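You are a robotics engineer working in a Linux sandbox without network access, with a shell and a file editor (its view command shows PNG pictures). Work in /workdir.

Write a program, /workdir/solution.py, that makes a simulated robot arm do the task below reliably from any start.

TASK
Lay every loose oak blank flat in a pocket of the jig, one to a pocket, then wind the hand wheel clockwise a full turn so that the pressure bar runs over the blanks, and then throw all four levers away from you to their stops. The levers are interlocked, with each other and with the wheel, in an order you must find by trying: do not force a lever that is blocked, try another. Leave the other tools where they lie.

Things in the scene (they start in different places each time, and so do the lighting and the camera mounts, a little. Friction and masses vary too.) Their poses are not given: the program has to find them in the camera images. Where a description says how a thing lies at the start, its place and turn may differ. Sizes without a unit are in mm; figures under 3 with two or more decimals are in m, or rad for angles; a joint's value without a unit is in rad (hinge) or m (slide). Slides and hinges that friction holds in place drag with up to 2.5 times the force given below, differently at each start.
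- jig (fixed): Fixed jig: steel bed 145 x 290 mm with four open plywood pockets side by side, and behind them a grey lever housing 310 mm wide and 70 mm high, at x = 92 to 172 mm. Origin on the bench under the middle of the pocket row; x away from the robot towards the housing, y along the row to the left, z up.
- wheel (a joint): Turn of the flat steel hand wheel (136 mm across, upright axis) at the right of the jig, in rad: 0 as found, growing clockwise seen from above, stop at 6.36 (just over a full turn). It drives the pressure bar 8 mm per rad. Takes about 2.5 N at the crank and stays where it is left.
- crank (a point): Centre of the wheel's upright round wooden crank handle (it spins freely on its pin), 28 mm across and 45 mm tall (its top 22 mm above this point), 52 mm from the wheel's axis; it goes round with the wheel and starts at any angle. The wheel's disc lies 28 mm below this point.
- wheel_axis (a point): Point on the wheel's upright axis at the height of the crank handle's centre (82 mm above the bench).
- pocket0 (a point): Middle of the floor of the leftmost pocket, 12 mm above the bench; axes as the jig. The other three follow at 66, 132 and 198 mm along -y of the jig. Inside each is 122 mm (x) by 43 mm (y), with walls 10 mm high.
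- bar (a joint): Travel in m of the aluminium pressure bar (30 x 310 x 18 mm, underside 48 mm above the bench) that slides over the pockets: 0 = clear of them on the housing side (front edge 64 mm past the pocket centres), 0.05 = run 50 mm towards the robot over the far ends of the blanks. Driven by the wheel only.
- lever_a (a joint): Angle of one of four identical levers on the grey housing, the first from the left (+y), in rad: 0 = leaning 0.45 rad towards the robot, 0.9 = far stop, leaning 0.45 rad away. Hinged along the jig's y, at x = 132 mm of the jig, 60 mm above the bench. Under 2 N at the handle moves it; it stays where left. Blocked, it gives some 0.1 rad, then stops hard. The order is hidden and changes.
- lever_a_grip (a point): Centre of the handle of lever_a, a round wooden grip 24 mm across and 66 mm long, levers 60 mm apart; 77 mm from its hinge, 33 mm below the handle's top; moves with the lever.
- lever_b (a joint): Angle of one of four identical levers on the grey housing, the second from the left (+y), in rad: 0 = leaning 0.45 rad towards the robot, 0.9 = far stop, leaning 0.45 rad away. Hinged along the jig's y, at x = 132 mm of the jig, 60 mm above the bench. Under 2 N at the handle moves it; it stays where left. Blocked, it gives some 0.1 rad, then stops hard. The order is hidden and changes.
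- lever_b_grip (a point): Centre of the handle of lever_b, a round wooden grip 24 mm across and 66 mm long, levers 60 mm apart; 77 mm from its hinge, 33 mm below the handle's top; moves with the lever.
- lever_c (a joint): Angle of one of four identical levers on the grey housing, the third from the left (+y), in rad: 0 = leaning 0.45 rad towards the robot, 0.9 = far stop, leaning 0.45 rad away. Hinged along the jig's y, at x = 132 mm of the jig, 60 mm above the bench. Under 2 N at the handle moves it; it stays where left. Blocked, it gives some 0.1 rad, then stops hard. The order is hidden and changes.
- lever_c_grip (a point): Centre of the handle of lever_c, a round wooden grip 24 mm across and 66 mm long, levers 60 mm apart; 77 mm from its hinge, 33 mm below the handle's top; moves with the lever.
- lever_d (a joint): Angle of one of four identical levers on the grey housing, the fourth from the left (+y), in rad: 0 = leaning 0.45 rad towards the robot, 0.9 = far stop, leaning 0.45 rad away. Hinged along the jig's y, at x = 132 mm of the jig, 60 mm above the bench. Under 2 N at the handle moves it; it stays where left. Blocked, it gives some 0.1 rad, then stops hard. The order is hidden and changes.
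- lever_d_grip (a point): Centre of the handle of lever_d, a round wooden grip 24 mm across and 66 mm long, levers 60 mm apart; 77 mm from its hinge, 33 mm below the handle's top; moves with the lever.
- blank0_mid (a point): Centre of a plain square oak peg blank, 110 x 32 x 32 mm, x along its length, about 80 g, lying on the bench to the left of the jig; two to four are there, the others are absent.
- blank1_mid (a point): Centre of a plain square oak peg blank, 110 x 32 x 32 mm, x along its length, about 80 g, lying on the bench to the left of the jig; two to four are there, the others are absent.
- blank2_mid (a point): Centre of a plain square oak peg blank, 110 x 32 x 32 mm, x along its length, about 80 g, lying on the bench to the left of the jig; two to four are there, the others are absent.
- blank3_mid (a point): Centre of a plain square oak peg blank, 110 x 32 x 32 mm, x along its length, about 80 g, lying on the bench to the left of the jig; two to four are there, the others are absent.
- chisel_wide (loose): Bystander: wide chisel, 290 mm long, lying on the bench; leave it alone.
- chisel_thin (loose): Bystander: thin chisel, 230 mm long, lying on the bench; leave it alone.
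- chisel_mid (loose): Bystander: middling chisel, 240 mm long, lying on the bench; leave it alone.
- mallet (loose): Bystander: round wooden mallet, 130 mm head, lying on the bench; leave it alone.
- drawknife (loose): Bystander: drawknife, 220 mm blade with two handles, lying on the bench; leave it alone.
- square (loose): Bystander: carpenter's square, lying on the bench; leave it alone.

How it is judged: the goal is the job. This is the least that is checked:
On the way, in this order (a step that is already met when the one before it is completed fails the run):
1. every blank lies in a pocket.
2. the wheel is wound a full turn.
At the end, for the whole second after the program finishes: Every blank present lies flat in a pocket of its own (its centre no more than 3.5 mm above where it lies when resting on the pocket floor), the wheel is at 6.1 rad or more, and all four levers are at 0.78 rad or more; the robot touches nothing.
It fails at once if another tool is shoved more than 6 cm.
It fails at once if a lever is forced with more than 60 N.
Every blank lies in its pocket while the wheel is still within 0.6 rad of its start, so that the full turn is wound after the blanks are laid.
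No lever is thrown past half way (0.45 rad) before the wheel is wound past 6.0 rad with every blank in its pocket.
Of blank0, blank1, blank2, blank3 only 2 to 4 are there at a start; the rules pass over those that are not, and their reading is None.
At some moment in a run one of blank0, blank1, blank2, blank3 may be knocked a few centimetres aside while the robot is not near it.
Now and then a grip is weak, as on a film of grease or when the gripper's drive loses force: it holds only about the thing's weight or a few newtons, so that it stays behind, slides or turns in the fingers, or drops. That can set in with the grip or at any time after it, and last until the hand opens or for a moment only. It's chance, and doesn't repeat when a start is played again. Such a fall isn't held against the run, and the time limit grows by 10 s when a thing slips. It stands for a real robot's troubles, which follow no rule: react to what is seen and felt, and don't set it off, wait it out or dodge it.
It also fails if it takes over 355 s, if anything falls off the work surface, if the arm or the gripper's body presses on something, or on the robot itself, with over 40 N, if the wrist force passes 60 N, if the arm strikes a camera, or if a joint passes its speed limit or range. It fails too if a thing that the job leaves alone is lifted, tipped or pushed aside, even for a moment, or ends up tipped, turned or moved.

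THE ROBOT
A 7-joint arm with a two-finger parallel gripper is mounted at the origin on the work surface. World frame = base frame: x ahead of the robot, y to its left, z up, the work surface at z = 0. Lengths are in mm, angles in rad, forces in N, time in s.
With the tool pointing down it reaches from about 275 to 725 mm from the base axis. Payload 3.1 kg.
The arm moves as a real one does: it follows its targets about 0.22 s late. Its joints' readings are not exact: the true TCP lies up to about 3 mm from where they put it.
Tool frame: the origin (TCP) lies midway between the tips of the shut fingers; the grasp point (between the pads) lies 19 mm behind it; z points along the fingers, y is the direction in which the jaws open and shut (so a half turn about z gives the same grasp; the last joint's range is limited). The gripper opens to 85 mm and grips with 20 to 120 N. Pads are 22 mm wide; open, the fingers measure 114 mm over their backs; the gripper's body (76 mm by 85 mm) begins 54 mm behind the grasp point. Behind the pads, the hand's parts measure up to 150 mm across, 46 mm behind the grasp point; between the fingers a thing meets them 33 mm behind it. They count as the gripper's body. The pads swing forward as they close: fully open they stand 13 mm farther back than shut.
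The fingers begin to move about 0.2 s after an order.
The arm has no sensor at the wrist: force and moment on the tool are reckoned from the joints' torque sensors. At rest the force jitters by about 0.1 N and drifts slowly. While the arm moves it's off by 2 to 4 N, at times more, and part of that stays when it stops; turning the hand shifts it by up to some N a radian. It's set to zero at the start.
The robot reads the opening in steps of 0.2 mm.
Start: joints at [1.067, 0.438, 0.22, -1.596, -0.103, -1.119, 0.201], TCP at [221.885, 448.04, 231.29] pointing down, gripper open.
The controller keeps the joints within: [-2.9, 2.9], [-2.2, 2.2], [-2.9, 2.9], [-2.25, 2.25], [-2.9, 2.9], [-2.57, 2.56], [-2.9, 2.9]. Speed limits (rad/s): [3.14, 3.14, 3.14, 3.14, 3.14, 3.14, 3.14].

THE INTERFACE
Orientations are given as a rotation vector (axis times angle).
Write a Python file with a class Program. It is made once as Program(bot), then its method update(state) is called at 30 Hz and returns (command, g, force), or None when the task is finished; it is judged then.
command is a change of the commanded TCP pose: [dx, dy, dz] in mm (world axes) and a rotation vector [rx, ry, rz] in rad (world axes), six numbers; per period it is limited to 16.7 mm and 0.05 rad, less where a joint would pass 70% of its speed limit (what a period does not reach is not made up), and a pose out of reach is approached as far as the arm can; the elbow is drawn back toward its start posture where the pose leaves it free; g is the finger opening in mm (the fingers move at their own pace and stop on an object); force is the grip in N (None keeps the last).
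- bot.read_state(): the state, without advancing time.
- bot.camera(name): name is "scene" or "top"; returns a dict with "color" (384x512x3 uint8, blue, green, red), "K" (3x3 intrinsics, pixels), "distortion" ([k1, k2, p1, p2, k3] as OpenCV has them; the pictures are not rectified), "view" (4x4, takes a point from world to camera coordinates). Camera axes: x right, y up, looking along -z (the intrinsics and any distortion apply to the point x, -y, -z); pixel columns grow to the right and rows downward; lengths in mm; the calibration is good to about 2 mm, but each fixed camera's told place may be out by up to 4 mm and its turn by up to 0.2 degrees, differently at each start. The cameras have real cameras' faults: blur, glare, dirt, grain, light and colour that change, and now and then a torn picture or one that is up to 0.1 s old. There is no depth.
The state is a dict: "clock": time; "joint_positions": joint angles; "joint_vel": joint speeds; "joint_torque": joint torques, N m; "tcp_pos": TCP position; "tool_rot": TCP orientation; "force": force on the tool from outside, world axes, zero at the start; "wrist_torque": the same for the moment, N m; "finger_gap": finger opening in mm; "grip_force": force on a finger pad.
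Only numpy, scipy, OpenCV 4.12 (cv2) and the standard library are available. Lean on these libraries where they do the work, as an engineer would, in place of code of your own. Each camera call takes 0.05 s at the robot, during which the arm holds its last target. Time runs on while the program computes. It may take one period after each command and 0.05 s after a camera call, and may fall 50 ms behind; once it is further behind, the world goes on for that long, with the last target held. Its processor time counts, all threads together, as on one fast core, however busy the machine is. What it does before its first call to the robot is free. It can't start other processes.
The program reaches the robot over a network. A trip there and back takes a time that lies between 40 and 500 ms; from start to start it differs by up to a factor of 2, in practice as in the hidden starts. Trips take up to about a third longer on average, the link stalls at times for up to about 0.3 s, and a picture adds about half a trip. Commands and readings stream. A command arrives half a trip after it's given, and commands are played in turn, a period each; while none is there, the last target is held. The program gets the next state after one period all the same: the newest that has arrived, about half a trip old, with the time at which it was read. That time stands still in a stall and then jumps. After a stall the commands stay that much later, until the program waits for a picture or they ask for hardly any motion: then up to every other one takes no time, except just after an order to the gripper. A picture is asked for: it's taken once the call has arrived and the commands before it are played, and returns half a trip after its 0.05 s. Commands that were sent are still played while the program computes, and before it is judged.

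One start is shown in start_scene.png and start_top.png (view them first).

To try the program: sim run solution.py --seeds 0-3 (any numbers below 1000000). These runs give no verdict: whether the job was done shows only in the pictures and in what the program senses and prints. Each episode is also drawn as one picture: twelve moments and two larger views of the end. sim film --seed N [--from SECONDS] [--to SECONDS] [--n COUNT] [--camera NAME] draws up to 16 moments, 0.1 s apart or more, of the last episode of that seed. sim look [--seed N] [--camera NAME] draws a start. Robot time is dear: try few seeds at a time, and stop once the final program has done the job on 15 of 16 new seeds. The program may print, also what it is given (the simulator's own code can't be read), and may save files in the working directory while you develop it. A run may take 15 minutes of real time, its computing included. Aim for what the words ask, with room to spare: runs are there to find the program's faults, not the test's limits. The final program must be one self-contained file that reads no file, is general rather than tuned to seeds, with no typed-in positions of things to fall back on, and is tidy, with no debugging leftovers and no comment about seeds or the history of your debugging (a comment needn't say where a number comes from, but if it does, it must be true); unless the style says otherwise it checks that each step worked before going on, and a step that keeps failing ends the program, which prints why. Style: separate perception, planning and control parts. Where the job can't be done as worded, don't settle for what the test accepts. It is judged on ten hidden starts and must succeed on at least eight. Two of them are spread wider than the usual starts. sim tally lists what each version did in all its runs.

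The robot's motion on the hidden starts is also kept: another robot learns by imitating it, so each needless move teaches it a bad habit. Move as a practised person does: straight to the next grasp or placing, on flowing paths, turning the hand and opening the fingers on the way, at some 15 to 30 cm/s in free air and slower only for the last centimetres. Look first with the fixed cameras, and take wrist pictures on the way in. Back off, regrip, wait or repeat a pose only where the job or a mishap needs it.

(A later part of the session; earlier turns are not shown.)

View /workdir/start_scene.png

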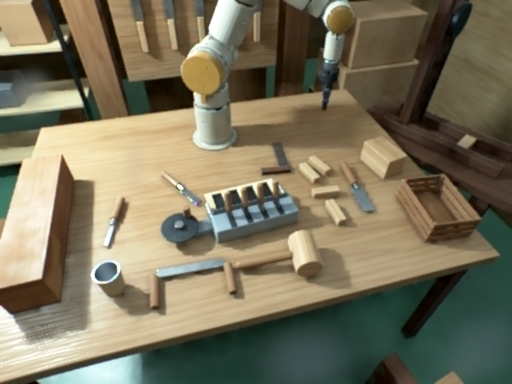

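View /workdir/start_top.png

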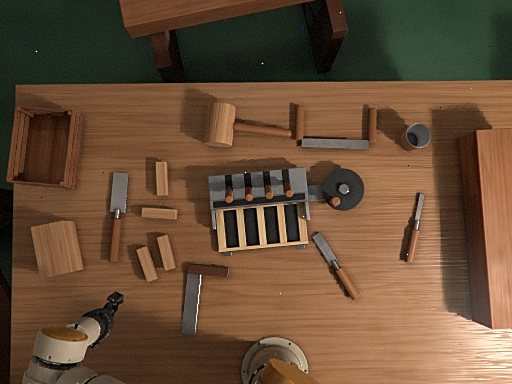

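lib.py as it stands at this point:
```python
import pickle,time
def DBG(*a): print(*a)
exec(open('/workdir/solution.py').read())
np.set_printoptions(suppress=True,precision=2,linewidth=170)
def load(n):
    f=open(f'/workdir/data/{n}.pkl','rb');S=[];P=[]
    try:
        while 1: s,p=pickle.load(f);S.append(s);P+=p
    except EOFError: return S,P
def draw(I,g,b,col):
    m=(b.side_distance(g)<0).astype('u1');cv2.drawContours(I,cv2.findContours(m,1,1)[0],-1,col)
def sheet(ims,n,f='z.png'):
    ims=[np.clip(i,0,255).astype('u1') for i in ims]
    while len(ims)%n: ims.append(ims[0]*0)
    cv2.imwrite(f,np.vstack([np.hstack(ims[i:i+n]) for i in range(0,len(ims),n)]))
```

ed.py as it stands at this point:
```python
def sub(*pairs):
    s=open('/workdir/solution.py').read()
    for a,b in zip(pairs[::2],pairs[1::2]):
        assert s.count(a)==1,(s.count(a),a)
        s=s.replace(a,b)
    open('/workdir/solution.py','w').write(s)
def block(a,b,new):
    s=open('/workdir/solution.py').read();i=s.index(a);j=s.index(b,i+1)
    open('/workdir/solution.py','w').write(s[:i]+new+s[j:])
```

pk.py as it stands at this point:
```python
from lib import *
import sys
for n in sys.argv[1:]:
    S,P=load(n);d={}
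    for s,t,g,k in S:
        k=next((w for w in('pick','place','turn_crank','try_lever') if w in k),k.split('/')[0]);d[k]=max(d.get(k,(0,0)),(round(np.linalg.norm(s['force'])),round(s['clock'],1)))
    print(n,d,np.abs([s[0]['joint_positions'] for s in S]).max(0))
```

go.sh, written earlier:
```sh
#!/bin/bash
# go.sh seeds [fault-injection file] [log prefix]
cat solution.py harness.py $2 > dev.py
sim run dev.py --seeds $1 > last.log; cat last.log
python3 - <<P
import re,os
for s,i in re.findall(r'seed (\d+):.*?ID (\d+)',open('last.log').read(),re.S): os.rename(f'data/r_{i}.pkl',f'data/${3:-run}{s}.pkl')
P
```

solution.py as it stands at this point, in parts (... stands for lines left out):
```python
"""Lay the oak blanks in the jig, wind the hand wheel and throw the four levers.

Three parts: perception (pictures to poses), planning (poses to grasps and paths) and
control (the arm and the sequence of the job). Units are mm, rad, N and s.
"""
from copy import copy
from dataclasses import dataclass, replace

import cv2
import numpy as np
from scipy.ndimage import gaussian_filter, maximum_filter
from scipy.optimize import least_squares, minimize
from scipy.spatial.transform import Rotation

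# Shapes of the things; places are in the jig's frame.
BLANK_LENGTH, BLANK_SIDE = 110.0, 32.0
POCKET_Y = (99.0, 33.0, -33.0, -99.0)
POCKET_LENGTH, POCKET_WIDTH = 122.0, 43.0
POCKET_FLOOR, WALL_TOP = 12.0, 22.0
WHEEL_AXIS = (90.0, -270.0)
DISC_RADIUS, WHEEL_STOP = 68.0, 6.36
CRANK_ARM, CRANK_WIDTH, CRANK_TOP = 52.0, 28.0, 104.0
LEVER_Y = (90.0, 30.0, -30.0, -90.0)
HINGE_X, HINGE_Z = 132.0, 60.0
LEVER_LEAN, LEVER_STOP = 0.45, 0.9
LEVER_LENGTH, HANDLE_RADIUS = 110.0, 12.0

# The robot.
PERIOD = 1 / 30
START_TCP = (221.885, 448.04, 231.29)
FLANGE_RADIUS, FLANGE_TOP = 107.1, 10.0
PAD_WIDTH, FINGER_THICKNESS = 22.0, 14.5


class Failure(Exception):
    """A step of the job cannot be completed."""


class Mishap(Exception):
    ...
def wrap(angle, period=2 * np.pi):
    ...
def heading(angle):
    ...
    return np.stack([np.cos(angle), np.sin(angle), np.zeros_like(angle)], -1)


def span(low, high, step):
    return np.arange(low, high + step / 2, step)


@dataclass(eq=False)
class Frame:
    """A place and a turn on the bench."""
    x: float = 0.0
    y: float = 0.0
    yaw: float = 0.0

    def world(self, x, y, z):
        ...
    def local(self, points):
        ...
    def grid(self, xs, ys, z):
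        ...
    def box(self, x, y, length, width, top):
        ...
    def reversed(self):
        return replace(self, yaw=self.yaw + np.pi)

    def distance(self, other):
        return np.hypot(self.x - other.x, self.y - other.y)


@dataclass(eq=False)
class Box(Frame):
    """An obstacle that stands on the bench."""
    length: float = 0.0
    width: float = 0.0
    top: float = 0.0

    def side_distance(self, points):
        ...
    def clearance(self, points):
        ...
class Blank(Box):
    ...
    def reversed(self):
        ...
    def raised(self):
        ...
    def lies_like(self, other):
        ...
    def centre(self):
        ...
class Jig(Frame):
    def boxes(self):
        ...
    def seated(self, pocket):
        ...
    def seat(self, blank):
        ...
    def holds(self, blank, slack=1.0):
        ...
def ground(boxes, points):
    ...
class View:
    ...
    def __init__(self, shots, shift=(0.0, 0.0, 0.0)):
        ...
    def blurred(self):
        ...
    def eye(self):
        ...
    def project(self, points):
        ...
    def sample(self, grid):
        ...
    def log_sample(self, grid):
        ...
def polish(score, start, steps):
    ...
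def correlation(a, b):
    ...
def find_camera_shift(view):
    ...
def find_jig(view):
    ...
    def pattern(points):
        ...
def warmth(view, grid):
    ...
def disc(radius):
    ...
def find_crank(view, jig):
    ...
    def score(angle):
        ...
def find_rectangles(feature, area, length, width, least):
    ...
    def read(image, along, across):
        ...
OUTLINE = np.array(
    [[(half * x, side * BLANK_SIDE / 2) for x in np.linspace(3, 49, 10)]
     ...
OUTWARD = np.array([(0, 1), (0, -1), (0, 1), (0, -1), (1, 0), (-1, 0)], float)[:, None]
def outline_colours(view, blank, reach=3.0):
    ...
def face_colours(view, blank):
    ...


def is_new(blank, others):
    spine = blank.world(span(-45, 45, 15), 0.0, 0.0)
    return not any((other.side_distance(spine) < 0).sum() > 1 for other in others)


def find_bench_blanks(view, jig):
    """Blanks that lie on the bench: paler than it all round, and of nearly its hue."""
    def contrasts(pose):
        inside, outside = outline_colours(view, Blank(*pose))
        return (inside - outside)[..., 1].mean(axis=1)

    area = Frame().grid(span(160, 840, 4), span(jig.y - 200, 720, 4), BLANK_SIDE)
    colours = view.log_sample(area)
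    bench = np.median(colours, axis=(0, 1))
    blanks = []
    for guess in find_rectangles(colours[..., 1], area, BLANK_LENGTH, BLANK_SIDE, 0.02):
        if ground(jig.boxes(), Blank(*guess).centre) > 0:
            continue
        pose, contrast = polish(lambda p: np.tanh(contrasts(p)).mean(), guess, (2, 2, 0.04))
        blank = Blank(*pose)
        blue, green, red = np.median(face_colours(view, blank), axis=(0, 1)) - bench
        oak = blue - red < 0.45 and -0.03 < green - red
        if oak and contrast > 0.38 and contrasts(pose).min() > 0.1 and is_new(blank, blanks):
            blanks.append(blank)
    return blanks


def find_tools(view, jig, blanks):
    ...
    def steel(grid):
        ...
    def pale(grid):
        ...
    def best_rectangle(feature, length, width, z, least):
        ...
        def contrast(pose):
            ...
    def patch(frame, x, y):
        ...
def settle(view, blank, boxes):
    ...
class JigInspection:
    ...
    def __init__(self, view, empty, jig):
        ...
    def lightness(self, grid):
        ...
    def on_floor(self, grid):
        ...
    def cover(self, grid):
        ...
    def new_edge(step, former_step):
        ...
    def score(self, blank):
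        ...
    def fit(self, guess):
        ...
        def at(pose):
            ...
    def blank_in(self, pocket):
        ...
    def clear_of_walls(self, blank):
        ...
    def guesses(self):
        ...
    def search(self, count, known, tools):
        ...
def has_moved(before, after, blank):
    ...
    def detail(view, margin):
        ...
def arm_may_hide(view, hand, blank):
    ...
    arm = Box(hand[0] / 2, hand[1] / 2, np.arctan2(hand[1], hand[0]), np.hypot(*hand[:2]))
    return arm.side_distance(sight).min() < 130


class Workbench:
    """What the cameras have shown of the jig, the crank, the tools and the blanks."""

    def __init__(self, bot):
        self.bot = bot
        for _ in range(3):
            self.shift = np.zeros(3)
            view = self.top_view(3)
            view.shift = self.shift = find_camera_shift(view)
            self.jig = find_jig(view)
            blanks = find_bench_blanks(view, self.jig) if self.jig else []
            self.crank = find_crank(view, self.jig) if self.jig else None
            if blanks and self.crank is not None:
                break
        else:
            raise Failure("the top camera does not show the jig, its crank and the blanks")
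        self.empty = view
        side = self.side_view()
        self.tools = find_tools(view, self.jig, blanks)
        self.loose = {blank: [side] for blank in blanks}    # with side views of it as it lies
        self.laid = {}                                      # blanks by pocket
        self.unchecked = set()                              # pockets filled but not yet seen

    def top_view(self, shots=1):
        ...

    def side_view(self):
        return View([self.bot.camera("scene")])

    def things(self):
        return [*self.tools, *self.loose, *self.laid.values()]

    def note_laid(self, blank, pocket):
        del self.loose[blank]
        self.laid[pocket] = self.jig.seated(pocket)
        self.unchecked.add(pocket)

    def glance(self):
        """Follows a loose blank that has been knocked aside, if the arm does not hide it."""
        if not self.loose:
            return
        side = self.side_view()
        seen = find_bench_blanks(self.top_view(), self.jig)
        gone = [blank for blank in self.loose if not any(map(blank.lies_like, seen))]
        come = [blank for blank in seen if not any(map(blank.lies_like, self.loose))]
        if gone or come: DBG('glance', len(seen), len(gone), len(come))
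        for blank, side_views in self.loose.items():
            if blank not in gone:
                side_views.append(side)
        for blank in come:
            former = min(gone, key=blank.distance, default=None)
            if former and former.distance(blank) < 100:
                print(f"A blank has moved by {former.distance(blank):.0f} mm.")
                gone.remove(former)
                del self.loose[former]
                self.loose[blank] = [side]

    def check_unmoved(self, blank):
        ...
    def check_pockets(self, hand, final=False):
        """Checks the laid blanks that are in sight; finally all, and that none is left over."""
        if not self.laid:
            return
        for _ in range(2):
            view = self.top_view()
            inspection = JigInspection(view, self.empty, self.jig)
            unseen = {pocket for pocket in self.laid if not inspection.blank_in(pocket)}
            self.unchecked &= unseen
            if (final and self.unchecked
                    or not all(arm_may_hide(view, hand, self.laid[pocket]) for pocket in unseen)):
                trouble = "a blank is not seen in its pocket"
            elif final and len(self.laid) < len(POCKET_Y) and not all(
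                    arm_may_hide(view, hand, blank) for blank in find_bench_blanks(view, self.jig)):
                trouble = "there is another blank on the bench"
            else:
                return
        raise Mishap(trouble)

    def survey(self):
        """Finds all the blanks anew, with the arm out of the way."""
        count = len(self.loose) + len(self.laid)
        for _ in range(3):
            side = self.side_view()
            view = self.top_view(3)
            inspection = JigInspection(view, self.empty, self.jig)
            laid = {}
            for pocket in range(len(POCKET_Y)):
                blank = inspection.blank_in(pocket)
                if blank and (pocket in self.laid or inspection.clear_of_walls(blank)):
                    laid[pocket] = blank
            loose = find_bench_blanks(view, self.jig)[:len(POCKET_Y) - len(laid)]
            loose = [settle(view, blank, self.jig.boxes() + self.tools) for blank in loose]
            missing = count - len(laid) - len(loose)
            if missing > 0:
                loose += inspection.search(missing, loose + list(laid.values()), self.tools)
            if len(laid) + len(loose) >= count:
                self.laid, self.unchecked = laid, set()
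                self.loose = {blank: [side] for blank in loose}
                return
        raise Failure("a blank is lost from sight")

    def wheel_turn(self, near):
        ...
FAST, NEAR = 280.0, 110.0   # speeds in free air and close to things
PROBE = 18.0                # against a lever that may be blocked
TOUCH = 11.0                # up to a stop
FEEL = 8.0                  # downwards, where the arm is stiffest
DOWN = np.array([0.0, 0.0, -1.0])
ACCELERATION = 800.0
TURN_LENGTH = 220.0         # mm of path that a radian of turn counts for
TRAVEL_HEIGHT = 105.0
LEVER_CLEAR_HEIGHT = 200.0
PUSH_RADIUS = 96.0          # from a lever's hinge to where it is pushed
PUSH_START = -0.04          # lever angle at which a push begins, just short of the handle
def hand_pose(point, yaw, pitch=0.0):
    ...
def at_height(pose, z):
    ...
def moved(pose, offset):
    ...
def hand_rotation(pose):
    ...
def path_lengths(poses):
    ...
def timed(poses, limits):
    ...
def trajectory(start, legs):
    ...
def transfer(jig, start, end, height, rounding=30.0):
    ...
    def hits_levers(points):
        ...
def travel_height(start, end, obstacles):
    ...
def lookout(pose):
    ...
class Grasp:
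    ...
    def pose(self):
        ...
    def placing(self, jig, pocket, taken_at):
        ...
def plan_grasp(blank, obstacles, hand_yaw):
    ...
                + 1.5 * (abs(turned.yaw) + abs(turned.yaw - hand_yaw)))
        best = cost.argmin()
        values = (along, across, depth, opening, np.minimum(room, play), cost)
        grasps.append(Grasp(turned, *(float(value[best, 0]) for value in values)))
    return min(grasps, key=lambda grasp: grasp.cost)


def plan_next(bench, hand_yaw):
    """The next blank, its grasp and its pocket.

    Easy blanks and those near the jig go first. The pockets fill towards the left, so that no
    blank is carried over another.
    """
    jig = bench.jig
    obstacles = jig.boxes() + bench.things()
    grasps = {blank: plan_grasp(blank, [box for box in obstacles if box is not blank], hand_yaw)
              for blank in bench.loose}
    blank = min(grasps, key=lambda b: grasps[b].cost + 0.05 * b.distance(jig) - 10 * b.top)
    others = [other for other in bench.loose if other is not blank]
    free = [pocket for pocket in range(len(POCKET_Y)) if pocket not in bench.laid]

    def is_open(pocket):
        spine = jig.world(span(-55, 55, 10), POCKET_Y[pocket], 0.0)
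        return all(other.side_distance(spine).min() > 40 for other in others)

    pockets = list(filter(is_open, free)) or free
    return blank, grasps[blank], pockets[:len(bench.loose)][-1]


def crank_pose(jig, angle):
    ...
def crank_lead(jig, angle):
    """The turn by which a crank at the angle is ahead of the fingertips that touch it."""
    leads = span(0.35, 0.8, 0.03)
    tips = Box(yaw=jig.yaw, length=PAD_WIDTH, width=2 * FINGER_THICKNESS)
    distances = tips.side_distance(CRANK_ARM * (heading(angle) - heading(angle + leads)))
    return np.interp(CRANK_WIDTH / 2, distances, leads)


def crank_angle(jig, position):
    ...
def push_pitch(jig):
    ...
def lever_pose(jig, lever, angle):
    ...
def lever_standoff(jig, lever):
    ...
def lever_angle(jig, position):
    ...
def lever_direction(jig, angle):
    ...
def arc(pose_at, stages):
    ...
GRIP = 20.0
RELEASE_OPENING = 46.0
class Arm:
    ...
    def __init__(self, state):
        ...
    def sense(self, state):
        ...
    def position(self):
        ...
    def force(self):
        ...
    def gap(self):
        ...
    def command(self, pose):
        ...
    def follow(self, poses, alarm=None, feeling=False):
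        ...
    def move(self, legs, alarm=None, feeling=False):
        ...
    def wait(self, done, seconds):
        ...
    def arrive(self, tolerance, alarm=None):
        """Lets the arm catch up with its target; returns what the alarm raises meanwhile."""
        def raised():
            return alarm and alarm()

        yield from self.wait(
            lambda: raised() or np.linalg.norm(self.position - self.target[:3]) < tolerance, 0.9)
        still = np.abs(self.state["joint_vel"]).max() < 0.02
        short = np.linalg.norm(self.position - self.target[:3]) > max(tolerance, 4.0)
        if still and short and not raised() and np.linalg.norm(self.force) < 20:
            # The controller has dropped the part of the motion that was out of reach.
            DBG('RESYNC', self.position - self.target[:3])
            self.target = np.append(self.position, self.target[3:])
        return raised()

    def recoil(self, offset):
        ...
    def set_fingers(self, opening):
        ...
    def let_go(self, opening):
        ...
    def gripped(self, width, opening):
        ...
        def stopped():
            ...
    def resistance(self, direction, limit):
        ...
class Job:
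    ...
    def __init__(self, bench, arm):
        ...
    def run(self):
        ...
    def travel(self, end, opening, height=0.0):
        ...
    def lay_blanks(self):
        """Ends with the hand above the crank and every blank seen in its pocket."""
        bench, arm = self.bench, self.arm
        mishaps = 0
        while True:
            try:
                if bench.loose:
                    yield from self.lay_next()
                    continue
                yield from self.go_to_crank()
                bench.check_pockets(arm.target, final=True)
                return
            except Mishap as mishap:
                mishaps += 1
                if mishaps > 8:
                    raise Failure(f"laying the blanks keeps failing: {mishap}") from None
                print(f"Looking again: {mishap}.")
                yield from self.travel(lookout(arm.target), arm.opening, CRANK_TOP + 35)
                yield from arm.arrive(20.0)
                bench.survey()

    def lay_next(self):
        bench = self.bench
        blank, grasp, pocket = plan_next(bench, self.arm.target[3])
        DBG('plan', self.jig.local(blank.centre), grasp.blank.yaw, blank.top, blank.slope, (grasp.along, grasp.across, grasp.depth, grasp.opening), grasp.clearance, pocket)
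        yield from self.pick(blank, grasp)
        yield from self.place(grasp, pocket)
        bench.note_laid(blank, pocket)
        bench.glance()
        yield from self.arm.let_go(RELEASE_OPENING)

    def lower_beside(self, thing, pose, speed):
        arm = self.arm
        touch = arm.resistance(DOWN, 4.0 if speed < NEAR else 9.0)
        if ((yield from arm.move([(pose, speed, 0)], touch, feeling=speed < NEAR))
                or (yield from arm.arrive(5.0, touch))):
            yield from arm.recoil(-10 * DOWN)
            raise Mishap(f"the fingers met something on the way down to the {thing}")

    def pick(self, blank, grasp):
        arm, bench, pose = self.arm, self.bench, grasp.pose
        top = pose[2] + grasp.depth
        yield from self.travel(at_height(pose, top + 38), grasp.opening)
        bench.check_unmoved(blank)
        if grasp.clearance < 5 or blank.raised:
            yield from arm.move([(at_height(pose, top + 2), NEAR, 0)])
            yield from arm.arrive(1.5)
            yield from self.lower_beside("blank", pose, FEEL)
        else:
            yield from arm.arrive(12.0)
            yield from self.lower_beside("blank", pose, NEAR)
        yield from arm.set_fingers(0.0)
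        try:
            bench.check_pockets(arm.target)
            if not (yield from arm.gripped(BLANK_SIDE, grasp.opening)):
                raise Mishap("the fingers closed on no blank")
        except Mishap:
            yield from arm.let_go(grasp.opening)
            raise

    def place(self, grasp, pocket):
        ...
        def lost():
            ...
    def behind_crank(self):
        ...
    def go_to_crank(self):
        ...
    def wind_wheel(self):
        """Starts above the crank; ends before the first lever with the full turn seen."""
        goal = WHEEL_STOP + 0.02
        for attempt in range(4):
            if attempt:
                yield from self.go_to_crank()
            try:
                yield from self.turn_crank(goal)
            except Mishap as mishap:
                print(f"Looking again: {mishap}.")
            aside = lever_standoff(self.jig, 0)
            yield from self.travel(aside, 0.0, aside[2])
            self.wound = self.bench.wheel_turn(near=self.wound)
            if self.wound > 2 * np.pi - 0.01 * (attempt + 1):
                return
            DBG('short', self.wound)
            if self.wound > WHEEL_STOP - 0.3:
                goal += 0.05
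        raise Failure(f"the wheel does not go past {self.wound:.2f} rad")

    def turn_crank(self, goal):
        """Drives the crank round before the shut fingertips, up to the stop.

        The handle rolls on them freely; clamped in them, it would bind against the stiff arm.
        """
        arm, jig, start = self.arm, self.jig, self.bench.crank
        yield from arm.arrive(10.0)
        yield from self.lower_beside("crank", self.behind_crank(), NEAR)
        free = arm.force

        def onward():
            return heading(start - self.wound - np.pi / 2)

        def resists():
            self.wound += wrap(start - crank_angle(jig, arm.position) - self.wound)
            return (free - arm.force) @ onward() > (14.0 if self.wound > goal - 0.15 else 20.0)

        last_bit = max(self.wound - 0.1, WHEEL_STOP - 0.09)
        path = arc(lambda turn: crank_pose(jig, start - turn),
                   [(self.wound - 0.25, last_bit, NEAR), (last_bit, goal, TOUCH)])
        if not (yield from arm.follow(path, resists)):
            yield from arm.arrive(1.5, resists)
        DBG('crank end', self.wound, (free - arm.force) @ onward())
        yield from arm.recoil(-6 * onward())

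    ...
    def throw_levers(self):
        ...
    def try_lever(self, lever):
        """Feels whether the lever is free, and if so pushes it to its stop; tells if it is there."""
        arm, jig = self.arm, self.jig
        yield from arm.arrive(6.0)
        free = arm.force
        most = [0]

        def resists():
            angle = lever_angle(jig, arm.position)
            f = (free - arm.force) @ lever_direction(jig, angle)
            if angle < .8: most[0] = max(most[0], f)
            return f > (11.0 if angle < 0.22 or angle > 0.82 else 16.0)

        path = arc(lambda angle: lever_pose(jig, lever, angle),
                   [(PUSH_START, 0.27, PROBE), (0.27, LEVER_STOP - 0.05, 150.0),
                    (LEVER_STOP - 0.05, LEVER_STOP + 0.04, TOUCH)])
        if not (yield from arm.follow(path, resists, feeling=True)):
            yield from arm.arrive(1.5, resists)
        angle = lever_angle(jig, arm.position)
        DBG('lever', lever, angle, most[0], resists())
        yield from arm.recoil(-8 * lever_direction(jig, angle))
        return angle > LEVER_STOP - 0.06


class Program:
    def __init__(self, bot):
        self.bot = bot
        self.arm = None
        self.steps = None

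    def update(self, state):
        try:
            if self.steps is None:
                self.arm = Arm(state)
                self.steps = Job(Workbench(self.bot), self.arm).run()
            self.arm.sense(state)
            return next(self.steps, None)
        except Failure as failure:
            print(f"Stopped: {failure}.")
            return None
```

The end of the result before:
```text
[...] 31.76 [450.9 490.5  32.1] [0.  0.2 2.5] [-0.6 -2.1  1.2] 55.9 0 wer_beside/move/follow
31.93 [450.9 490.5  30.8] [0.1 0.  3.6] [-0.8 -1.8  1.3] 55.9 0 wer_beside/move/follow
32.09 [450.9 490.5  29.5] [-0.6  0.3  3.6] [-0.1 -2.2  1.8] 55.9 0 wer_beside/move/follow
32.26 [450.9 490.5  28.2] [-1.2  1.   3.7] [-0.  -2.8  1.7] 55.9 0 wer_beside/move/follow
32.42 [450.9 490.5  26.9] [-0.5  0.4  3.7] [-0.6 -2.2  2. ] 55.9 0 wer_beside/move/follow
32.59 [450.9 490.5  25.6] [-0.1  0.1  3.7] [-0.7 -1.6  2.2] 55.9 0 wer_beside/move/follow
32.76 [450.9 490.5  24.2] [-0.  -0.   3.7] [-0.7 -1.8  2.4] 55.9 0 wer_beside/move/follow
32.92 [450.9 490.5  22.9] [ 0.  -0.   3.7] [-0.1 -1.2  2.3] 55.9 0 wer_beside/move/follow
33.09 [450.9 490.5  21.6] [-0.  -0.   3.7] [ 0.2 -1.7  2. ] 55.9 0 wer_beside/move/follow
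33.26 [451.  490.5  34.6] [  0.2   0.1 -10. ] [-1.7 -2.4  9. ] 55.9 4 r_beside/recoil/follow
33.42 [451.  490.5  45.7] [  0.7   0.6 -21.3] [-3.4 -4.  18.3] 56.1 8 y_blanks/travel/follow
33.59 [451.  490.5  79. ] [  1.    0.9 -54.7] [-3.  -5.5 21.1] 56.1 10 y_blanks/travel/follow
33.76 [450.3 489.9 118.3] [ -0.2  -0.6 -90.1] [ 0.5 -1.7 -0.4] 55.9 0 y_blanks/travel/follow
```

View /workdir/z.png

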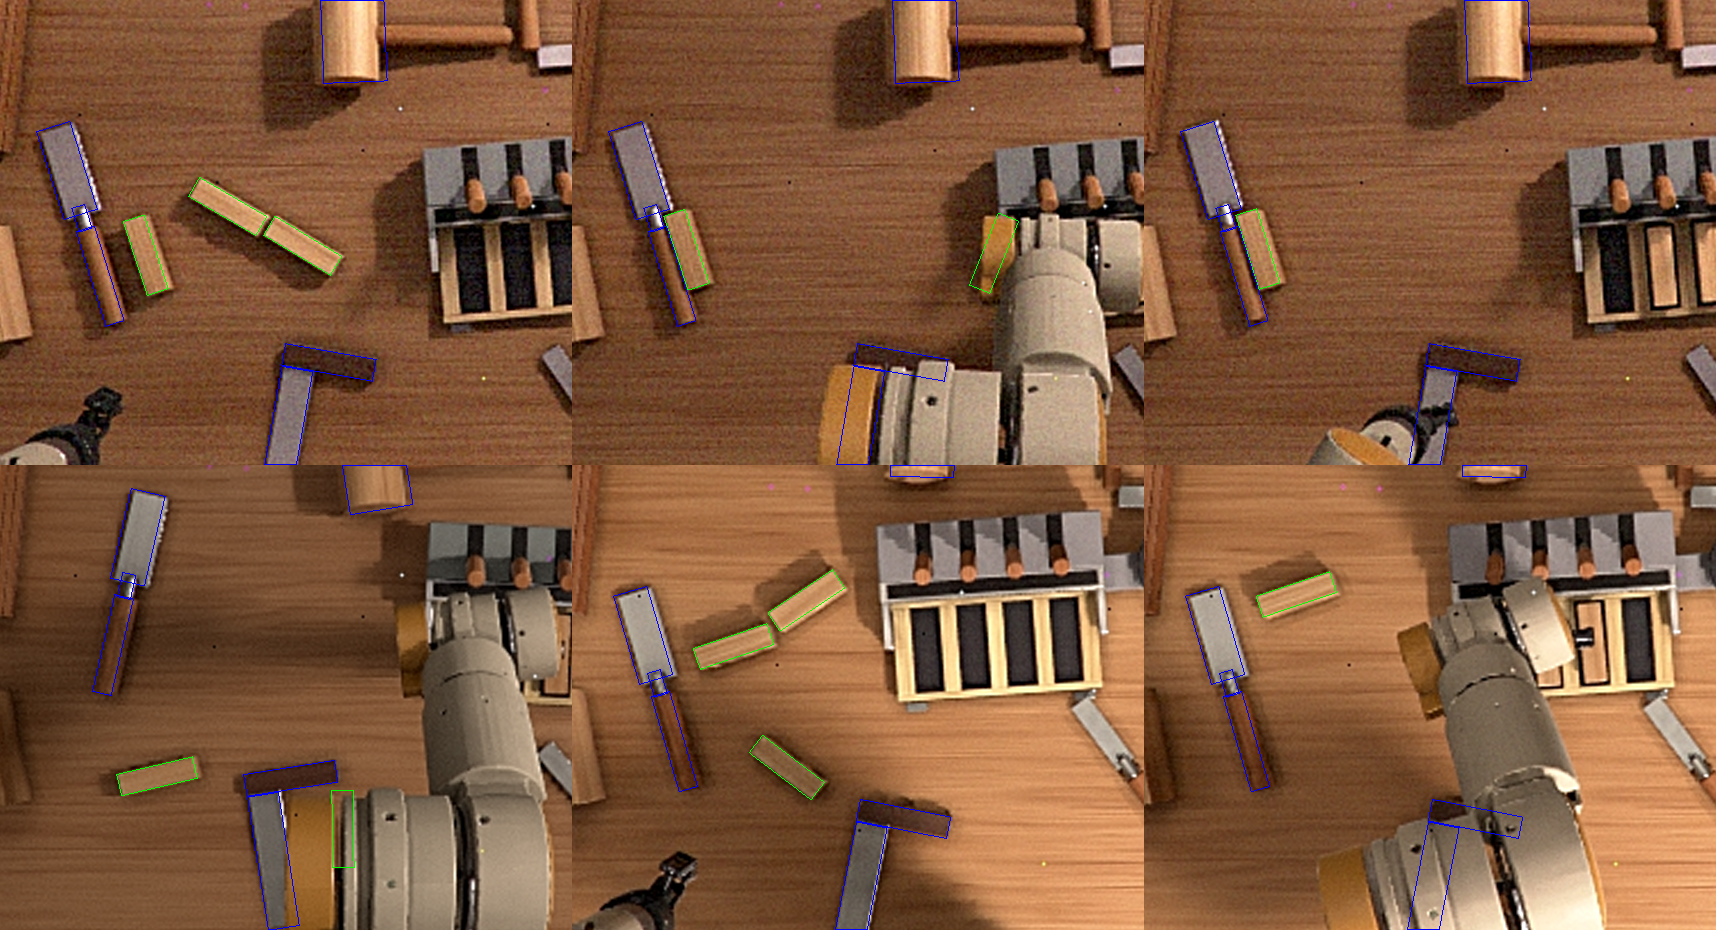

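```bash
cd /workdir; python3 - <<'E'
from lib import *
S=load('run12')[0][::20]+load('run6')[0][::20]+[(x[3],) for x in pickle.load(open('e1.pkl','rb'))[::10]]
Q=np.array([s[0]['joint_positions'] for s in S]);X=np.array([s[0]['tcp_pos'] for s in S]);Z=Rotation.from_rotvec([s[0]['tool_rot'] for s in S]).apply([0,0,1])
f=lambda p:np.linalg.norm(X-p[0]*Z-[0,0,p[1]],axis=1)-np.sqrt(p[2]**2+p[3]**2+2*p[2]*p[3]*np.cos(Q[:,3]+p[4]))
r=least_squares(f,[410,340,394,366,0]);print(r.x,abs(r.fun).max())
d=np.linalg.norm(X-r.x[0]*Z-[0,0,r.x[1]],axis=1)
for i in np.argsort(-d)[:60:4]: print(round(d[i],1),X[i],Q[i])
print(d.min(),Q[d.argmin()])
E
```

```text
[353.2  380.55 397.74 397.72  -0.03] 84.35383716679007
773.7 [ 662.04 -381.26  146.44] [-0.83  1.27  1.76 -0.52 -1.58 -1.92 -0.27]
772.7 [ 662.99 -377.01  146.9 ] [-0.87  1.27  1.74 -0.62 -1.52 -1.92 -0.19]
753.7 [616.51 433.19  25.24] [ 0.49  1.28  0.74 -0.54 -0.71 -1.46  2.07]
733.0 [ 610.77 -380.78  174.37] [-0.67  1.01  0.58 -0.67 -0.49 -1.54 -0.28]
691.2 [610.98 322.52  14.35] [ 0.48  1.15  0.22 -0.9  -0.23 -1.12  1.66]
671.3 [576.94 333.95 107.61] [ 0.53  0.97  0.18 -0.98 -0.16 -1.2   1.54]
669.8 [ 659.68 -257.84   82.24] [-0.51  0.95  0.4  -1.12 -0.33 -1.02 -0.23]
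668.3 [450.93 489.81  67.22] [ 0.73  0.97  0.37 -1.12 -0.34 -1.12  0.8 ]
668.0 [451.53 493.32  50.08] [ 0.74  1.    0.35 -1.11 -0.33 -1.08  0.8 ]
667.7 [452.83 492.01  24.43] [ 0.74  1.03  0.36 -1.13 -0.36 -1.04  0.8 ]
667.5 [452.25 491.63  24.49] [ 0.74  1.03  0.36 -1.13 -0.35 -1.04  0.8 ]
667.4 [451.81 491.13  28.57] [ 0.74  1.03  0.35 -1.13 -0.35 -1.05  0.8 ]
667.3 [452.24 490.7   33.12] [ 0.74  1.02  0.35 -1.12 -0.35 -1.05  0.8 ]
666.9 [451.97 490.53  33.91] [ 0.74  1.02  0.35 -1.12 -0.34 -1.05  0.8 ]
666.8 [451.44 490.81  24.68] [ 0.74  1.03  0.35 -1.13 -0.35 -1.04  0.8 ]
361.4460550575228 [ 0.84  0.29  0.08 -2.17 -0.04 -0.68 -0.06]
```

```bash
cd /workdir; python3 - <<'E'
from ed import *
block('@dataclass(eq=False)\nclass Grasp','def plan_next','''def stretch(point, yaw, pitch):
    """Distance of the wrist from the base axis."""
    wrist = point - WRIST_LENGTH * np.sin(pitch) * heading(yaw)
    return np.hypot(wrist[..., 0], wrist[..., 1])


def reachable_yaws(yaw, place):
    """Of a yaw and its opposite, those that the last joint allows at the place."""
    azimuth = np.arctan2(place.y, place.x)
    offsets = wrap(np.array([yaw, yaw + np.pi]) - azimuth)
    return azimuth + offsets[abs(offsets) < 2.3]


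def hand_room(tips, yaw, pitch, openings, obstacles):
    """Clearance of the hand for each of some places of its tips and openings of its fingers."""
    x, y, up, follows = HAND_OUTLINE.T
    c, s = np.cos(pitch), np.sin(pitch)
    points = tips[:, None] + Frame(yaw=yaw).world(
        x * c - up * s, y + follows * np.reshape(openings, (-1, 1)) / 2, x * s + up * c)
    return np.min([points[..., 2]] + [box.clearance(points) for box in obstacles
                                      if box.side_distance(tips).min() < 90], axis=(0, 2))


@dataclass(eq=False)
class Grasp:
    blank: Blank        # turned so that its x axis will point away from the robot in the pocket
    pose: np.ndarray
    along: float        # offset of the hand from the blank's centre
    depth: float        # of the fingertips below the blank's top
    opening: float
    clearance: float
    cost: float

    @property
    def feasible(self):
        return self.clearance >= 3 and stretch(self.pose[:3], *self.pose[3:]) < REACH

    def placing(self, jig, pocket, taken_at):
        """The hand pose that holds the blank just above the floor of the pocket."""
        error = taken_at - self.pose[:3]
        x = self.along + error @ heading(self.blank.yaw)
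        z = POCKET_FLOOR + 3.5 + BLANK_SIDE - self.depth + error[2]
        lean = self.pose[4] - self.blank.slope
        return hand_pose(jig.world(x, POCKET_Y[pocket], z), jig.yaw, lean)


def plan_grasp(blank, obstacles, hand_yaw):
    """The grasp nearest to an upright, centred, deep and wide open one that has room."""
    grasps = []
    for yaw in reachable_yaws(blank.yaw, blank):
        turned = replace(blank, yaw=yaw, slope=blank.slope * np.cos(yaw - blank.yaw))
        c, s = np.cos(turned.slope), np.sin(turned.slope)
        # Only a hand that leans back stays clear of the levers when it holds the far end.
        for lean, farthest in ((0.0, 12), (0.25, 36)):
            along, across, depth, opening = (option.ravel() for option in np.meshgrid(
                span(-36, farthest, 6), span(-6, 6, 2), (18.0, 13.0), span(40, 56, 4)))
            tips = turned.world(along * c + depth * s, across, turned.top + along * s - depth * c)
            pitch = turned.slope + lean
            room = hand_room(tips, yaw, pitch, opening, obstacles)
            play = (opening - BLANK_SIDE) / 2 - abs(across)
            cost = (np.maximum(9 - room, 0) ** 2 + np.maximum(9 - play, 0) ** 2 + 1000 * (play < 3)
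                    + 0.1 * np.maximum(stretch(tips, yaw, pitch) - (REACH - 25), 0) ** 2
                    + (along / 12) ** 2 + 0.2 * abs(across) + 0.5 * (18 - depth) + 20 * lean
                    + 0.1 * (56 - opening) + 1.5 * (abs(yaw) + abs(yaw - hand_yaw)))
            i = cost.argmin()
            grasps.append(Grasp(turned, hand_pose(tips[i], yaw, pitch), along[i], depth[i],
                                opening[i], min(room[i], play[i]), cost[i]))
    return min(grasps, key=lambda grasp: (not grasp.feasible, grasp.cost))


def plan_push(blank, obstacles, hand_yaw):
    """Start and end of a push with shut fingers to where the blank can be grasped, or None."""
    def blank_room(shift):
        rim = blank.grid(span(-55, 55, 11), span(-16, 16, 16), blank.top - 28) + shift
        return min(box.clearance(rim).min() for box in obstacles)

    least_room = min(blank_room(0.0), 3.0) - 1.0
    ways = [(end + veer, BLANK_LENGTH) for end in (0, np.pi) for veer in (0, -0.13, 0.13)]
    ways += [(side * np.pi / 2, BLANK_SIDE) for side in (1, -1)]
    pushes = []
    for turn, size in ways:
        way = heading(blank.yaw + turn)
        normal = heading(blank.yaw + np.round(turn / (np.pi / 2)) * np.pi / 2)
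        contact = blank.centre - normal * (size + PAD_WIDTH) / 2 + [0, 0, 5]
        for travel in span(10, 150, 10):
            if blank_room(way * travel) < least_room:
                break
            x, y, _ = blank.centre + way * travel
            grasp = plan_grasp(replace(blank, x=x, y=y), obstacles, hand_yaw)
            if not grasp.feasible:
                continue
            tips = np.linspace(contact - 9 * normal, contact + way * travel, 10)
            for yaw, pitch in product(reachable_yaws(blank.yaw + np.pi / 2, blank), (0, 0.3, -0.3)):
                room = hand_room(tips, yaw, pitch, 0.0, obstacles).min()
                if room > 2 and stretch(tips, yaw, pitch).max() < REACH:
                    cost = (grasp.cost + 0.05 * travel + max(7 - room, 0) ** 2 + 30 * abs(pitch)
                            + abs(yaw - hand_yaw) - min(blank_room(way * travel / 2), 5))
                    pushes.append((cost, [hand_pose(tips[i], yaw, pitch) for i in (0, -1)]))
            if grasp.cost < 8:
                break
    return min(pushes, key=lambda push: push[0])[1] if pushes else None


''')
sub('''    obstacles = jig.boxes() + bench.things()
    grasps = {blank: plan_grasp(blank, [box for box in obstacles if box is not blank], hand_yaw)
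              for blank in bench.loose}
    blank = min(grasps, key=lambda b: grasps[b].cost + 0.05 * b.distance(jig) - 10 * b.top)
''','''    grasps = {blank: plan_grasp(blank, bench.around(blank), hand_yaw) for blank in bench.loose}
    blank = min(grasps, key=lambda b: (not grasps[b].feasible, not b.raised,
                                       grasps[b].cost + 0.05 * b.distance(jig)))
''','''    def note_laid''','''    def around(self, blank):
        return [box for box in self.jig.boxes() + self.things() if box is not blank]

    def note_laid''',
'from dataclasses import dataclass, replace\n','from dataclasses import dataclass, replace\nfrom itertools import product\n',
'PAD_WIDTH, FINGER_THICKNESS = 22.0, 14.5\n','''PAD_WIDTH, TIP_THICKNESS = 22.0, 9.0
REACH, WRIST_LENGTH = 740.0, 330.0      # of the wrist from the base axis and from the fingertips
# Points on the hand: x, y with the fingers shut, height above the tips, and the side to which
# the point moves as the fingers open.
HAND_OUTLINE = np.array([
    (edge * x, side * y, up, side * moves) for edge in (-1, 0, 1) for side in (-1, 1)
    for x, y, up, moves in [(11, 0, 2, 1), (11, 7, 2, 1), (11, 14.5, 2, 1), (14, 20, 38, 1),
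                            (14, 33, 50, 1), (14, 42, 66, 1), (38, 43, 73, 0), (42, 43, 130, 0)]])
''',
'''        yield from self.pick(blank, grasp)
''','''        if not grasp.feasible and not blank.raised:
            push = plan_push(blank, bench.around(blank), self.arm.target[3])
            DBG('push', push)
            if push:
                yield from self.push(blank, *push)
                raise Mishap("a blank had to be pushed to where the fingers can take it")
        yield from self.pick(blank, grasp)
''',
'''    def pick(self''','''    def push(self, blank, start, end):
        arm = self.arm
        yield from self.travel(at_height(start, blank.top + 38), 0.0)
        self.bench.check_unmoved(blank)
        yield from arm.move([(at_height(start, blank.top + 5), NEAR, 0)])
        yield from arm.arrive(2.0)
        yield from self.lower_beside("blank", start, FEEL)
        way = (end - start)[:3] / np.linalg.norm(end - start)
        stuck = arm.resistance(way, 9.0)
        if not (yield from arm.move([(end, 2 * PROBE, 0)], stuck, feeling=True)):
            yield from arm.arrive(3.0, stuck)
        yield from arm.recoil(-5 * way)

    def pick(self''',
'def find_bench_blanks(view, jig):\n    """Blanks that lie on the bench: paler than it all round, and of nearly its hue."""',
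'''def find_bench_blanks(view, jig, hand):
    """Blanks that lie on the bench: paler than it all round, and of nearly its hue.

    Near the arm, whose joint caps look somewhat alike, the outline has to be clearer.
    """''',
'''        if oak and contrast > 0.38 and contrasts(pose).min() > 0.1 and''','''        least = 0.25 if arm_may_hide(view, hand, blank) else 0.1
        if oak and contrast > 0.38 and contrasts(pose).min() > least and''',
'find_bench_blanks(view, self.jig) if','find_bench_blanks(view, self.jig, hand) if','def __init__(self, bot):\n        self.bot = bot\n        for','def __init__(self, bot, hand):\n        self.bot = bot\n        for',
'Workbench(self.bot)','Workbench(self.bot, self.arm.target)','def glance(self)','def glance(self, hand)','bench.glance()','bench.glance(self.arm.target)',
'find_bench_blanks(self.top_view(), self.jig)','find_bench_blanks(self.top_view(), self.jig, hand)',
'blank) for blank in find_bench_blanks(view, self.jig)):','blank)\n                    for blank in find_bench_blanks(view, self.jig, hand)):',
'find_bench_blanks(view, self.jig)[','find_bench_blanks(view, self.jig, hand)[','def survey(self)','def survey(self, hand)','bench.survey()','bench.survey(arm.target)',
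'2 * FINGER_THICKNESS','2 * TIP_THICKNESS','former.distance(blank) < 100','former.distance(blank) < 120',
'''        goal = WHEEL_STOP + 0.02
''','','self.turn_crank(goal)','self.turn_crank()','turn_crank(self, goal)','turn_crank(self)','''            if self.wound > WHEEL_STOP - 0.3:
                goal += 0.05
''','','2 * np.pi - 0.01 * (attempt + 1)','2 * np.pi - 0.02','(14.0 if self.wound > goal - 0.15 else 20.0)','(11.0 if self.wound > 6.25 else 20.0)',
'WHEEL_STOP - 0.09','WHEEL_STOP - 0.08','(last_bit, goal, TOUCH)','(last_bit, WHEEL_STOP + 0.1, TOUCH)','arm.follow(path, resists))','arm.follow(path, resists, feeling=True))',
'LEVER_STOP + 0.04','LEVER_STOP + 0.06','''.max() < 0.02''','''.max() < 0.03''')
E
./go.sh 6,12,14,22 | grep -v -e printed -e ID | sed 's/[()]//g'; python3 pk.py run{6,12,14,22}
```

```text
seed 6: stopped at 1.11 s: the program stopped with an error, or used up its computing time 1.11 s, 0.12 s of it while the program computed
  peaks forces smoothed over 0.04 s; joint_speed as a share of its limit: {'wrist_N': 0.23, 'joint_speed': 0.0}
    Traceback most recent call last:
      File "/workdir/dev.py", line 1369, in update
        c=super.updatest
      File "/workdir/dev.py", line 1344, in update
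        return nextself.steps, None
      File "/workdir/dev.py", line 1113, in run
        yield from self.lay_blanks
      File "/workdir/dev.py", line 1139, in lay_blanks
        yield from self.lay_next
      File "/workdir/dev.py", line 1156, in lay_next
        DBG'plan', self.jig.localblank.centre, grasp.blank.yaw, blank.top, blank.slope, grasp.along, grasp.across, grasp.depth, grasp.opening, grasp.clearance, pocket
                                                                                                         ^^^^^^^^^^^^
    AttributeError: 'Grasp' object has no attribute 'across'
    
    During handling of the above exception, another exception occurred:
    
    Traceback most recent call last:
      File "/workdir/dev.py", line 1376, in update
        _pk.dump_L['st'][-1],_L['pics'][s.k:],s.f;s.k=len_L['pics'];s.f.flush
                  ~~~~~~~~^^^^
    IndexError: list index out of range
seed 12: stopped at 0.93 s: the program stopped with an error, or used up its computing time 0.93 s, 0.13 s of it while the program computed
  peaks forces smoothed over 0.04 s; joint_speed as a share of its limit: {'wrist_N': 0.23, 'joint_speed': 0.0}
    Traceback most recent call last:
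      File "/workdir/dev.py", line 1369, in update
        c=super.updatest
      File "/workdir/dev.py", line 1344, in update
        return nextself.steps, None
      File "/workdir/dev.py", line 1113, in run
        yield from self.lay_blanks
      File "/workdir/dev.py", line 1139, in lay_blanks
        yield from self.lay_next
      File "/workdir/dev.py", line 1156, in lay_next
        DBG'plan', self.jig.localblank.centre, grasp.blank.yaw, blank.top, blank.slope, grasp.along, grasp.across, grasp.depth, grasp.opening, grasp.clearance, pocket
                                                                                                         ^^^^^^^^^^^^
    AttributeError: 'Grasp' object has no attribute 'across'
    
    During handling of the above exception, another exception occurred:
    
    Traceback most recent call last:
      File "/workdir/dev.py", line 1376, in update
        _pk.dump_L['st'][-1],_L['pics'][s.k:],s.f;s.k=len_L['pics'];s.f.flush
                  ~~~~~~~~^^^^
    IndexError: list index out of range
seed 14: stopped at 1.00 s: the program stopped with an error, or used up its computing time 1.0 s, 0.07 s of it while the program computed
  peaks forces smoothed over 0.04 s; joint_speed as a share of its limit: {'wrist_N': 0.23, 'joint_speed': 0.0}
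    Traceback most recent call last:
      File "/workdir/dev.py", line 1369, in update
        c=super.updatest
      File "/workdir/dev.py", line 1344, in update
        return nextself.steps, None
      File "/workdir/dev.py", line 1113, in run
        yield from self.lay_blanks
      File "/workdir/dev.py", line 1139, in lay_blanks
        yield from self.lay_next
      File "/workdir/dev.py", line 1156, in lay_next
        DBG'plan', self.jig.localblank.centre, grasp.blank.yaw, blank.top, blank.slope, grasp.along, grasp.across, grasp.depth, grasp.opening, grasp.clearance, pocket
                                                                                                         ^^^^^^^^^^^^
    AttributeError: 'Grasp' object has no attribute 'across'
    
    During handling of the above exception, another exception occurred:
    
    Traceback most recent call last:
      File "/workdir/dev.py", line 1376, in update
        _pk.dump_L['st'][-1],_L['pics'][s.k:],s.f;s.k=len_L['pics'];s.f.flush
                  ~~~~~~~~^^^^
    IndexError: list index out of range
seed 22: stopped at 0.91 s: the program stopped with an error, or used up its computing time 0.91 s, 0.11 s of it while the program computed
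  peaks forces smoothed over 0.04 s; joint_speed as a share of its limit: {'wrist_N': 0.23, 'joint_speed': 0.0}
    Traceback most recent call last:
      File "/workdir/dev.py", line 1369, in update
        c=super.updatest
      File "/workdir/dev.py", line 1344, in update
        return nextself.steps, None
      File "/workdir/dev.py", line 1113, in run
        yield from self.lay_blanks
      File "/workdir/dev.py", line 1139, in lay_blanks
        yield from self.lay_next
      File "/workdir/dev.py", line 1156, in lay_next
        DBG'plan', self.jig.localblank.centre, grasp.blank.yaw, blank.top, blank.slope, grasp.along, grasp.across, grasp.depth, grasp.opening, grasp.clearance, pocket
                                                                                                         ^^^^^^^^^^^^
    AttributeError: 'Grasp' object has no attribute 'across'
    
    During handling of the above exception, another exception occurred:
    
    Traceback most recent call last:
      File "/workdir/dev.py", line 1376, in update
        _pk.dump_L['st'][-1],_L['pics'][s.k:],s.f;s.k=len_L['pics'];s.f.flush
                  ~~~~~~~~^^^^
    IndexError: list index out of range
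4 run
run6 {'pick': (15, 21.8), 'place': (6, 24.6), 'lay_blanks': (22, 33.6), '': (10, 89.9)} [1.07 1.03 0.39 2.17 0.36 1.2  0.81]
run12 {'pick': (21, 14.0), 'place': (8, 14.3), 'lay_blanks': (8, 28.6), 'turn_crank': (11, 33.4), 'wind_wheel': (7, 40.9), 'throw_levers': (12, 51.8), 'try_lever': (8, 60.4), '': (1, 67.1)} [1.07 1.28 0.82 1.82 0.75 1.6  2.09]
Traceback (most recent call last):
  File "/workdir/pk.py", line 4, in <module>
    S,P=load(n);d={}
        ~~~~^^^
  File "/workdir/lib.py", line 6, in load
    f=open(f'/workdir/data/{n}.pkl','rb');S=[];P=[]
FileNotFoundError: [Errno 2] No such file or directory: '/workdir/data/run14.pkl'
```

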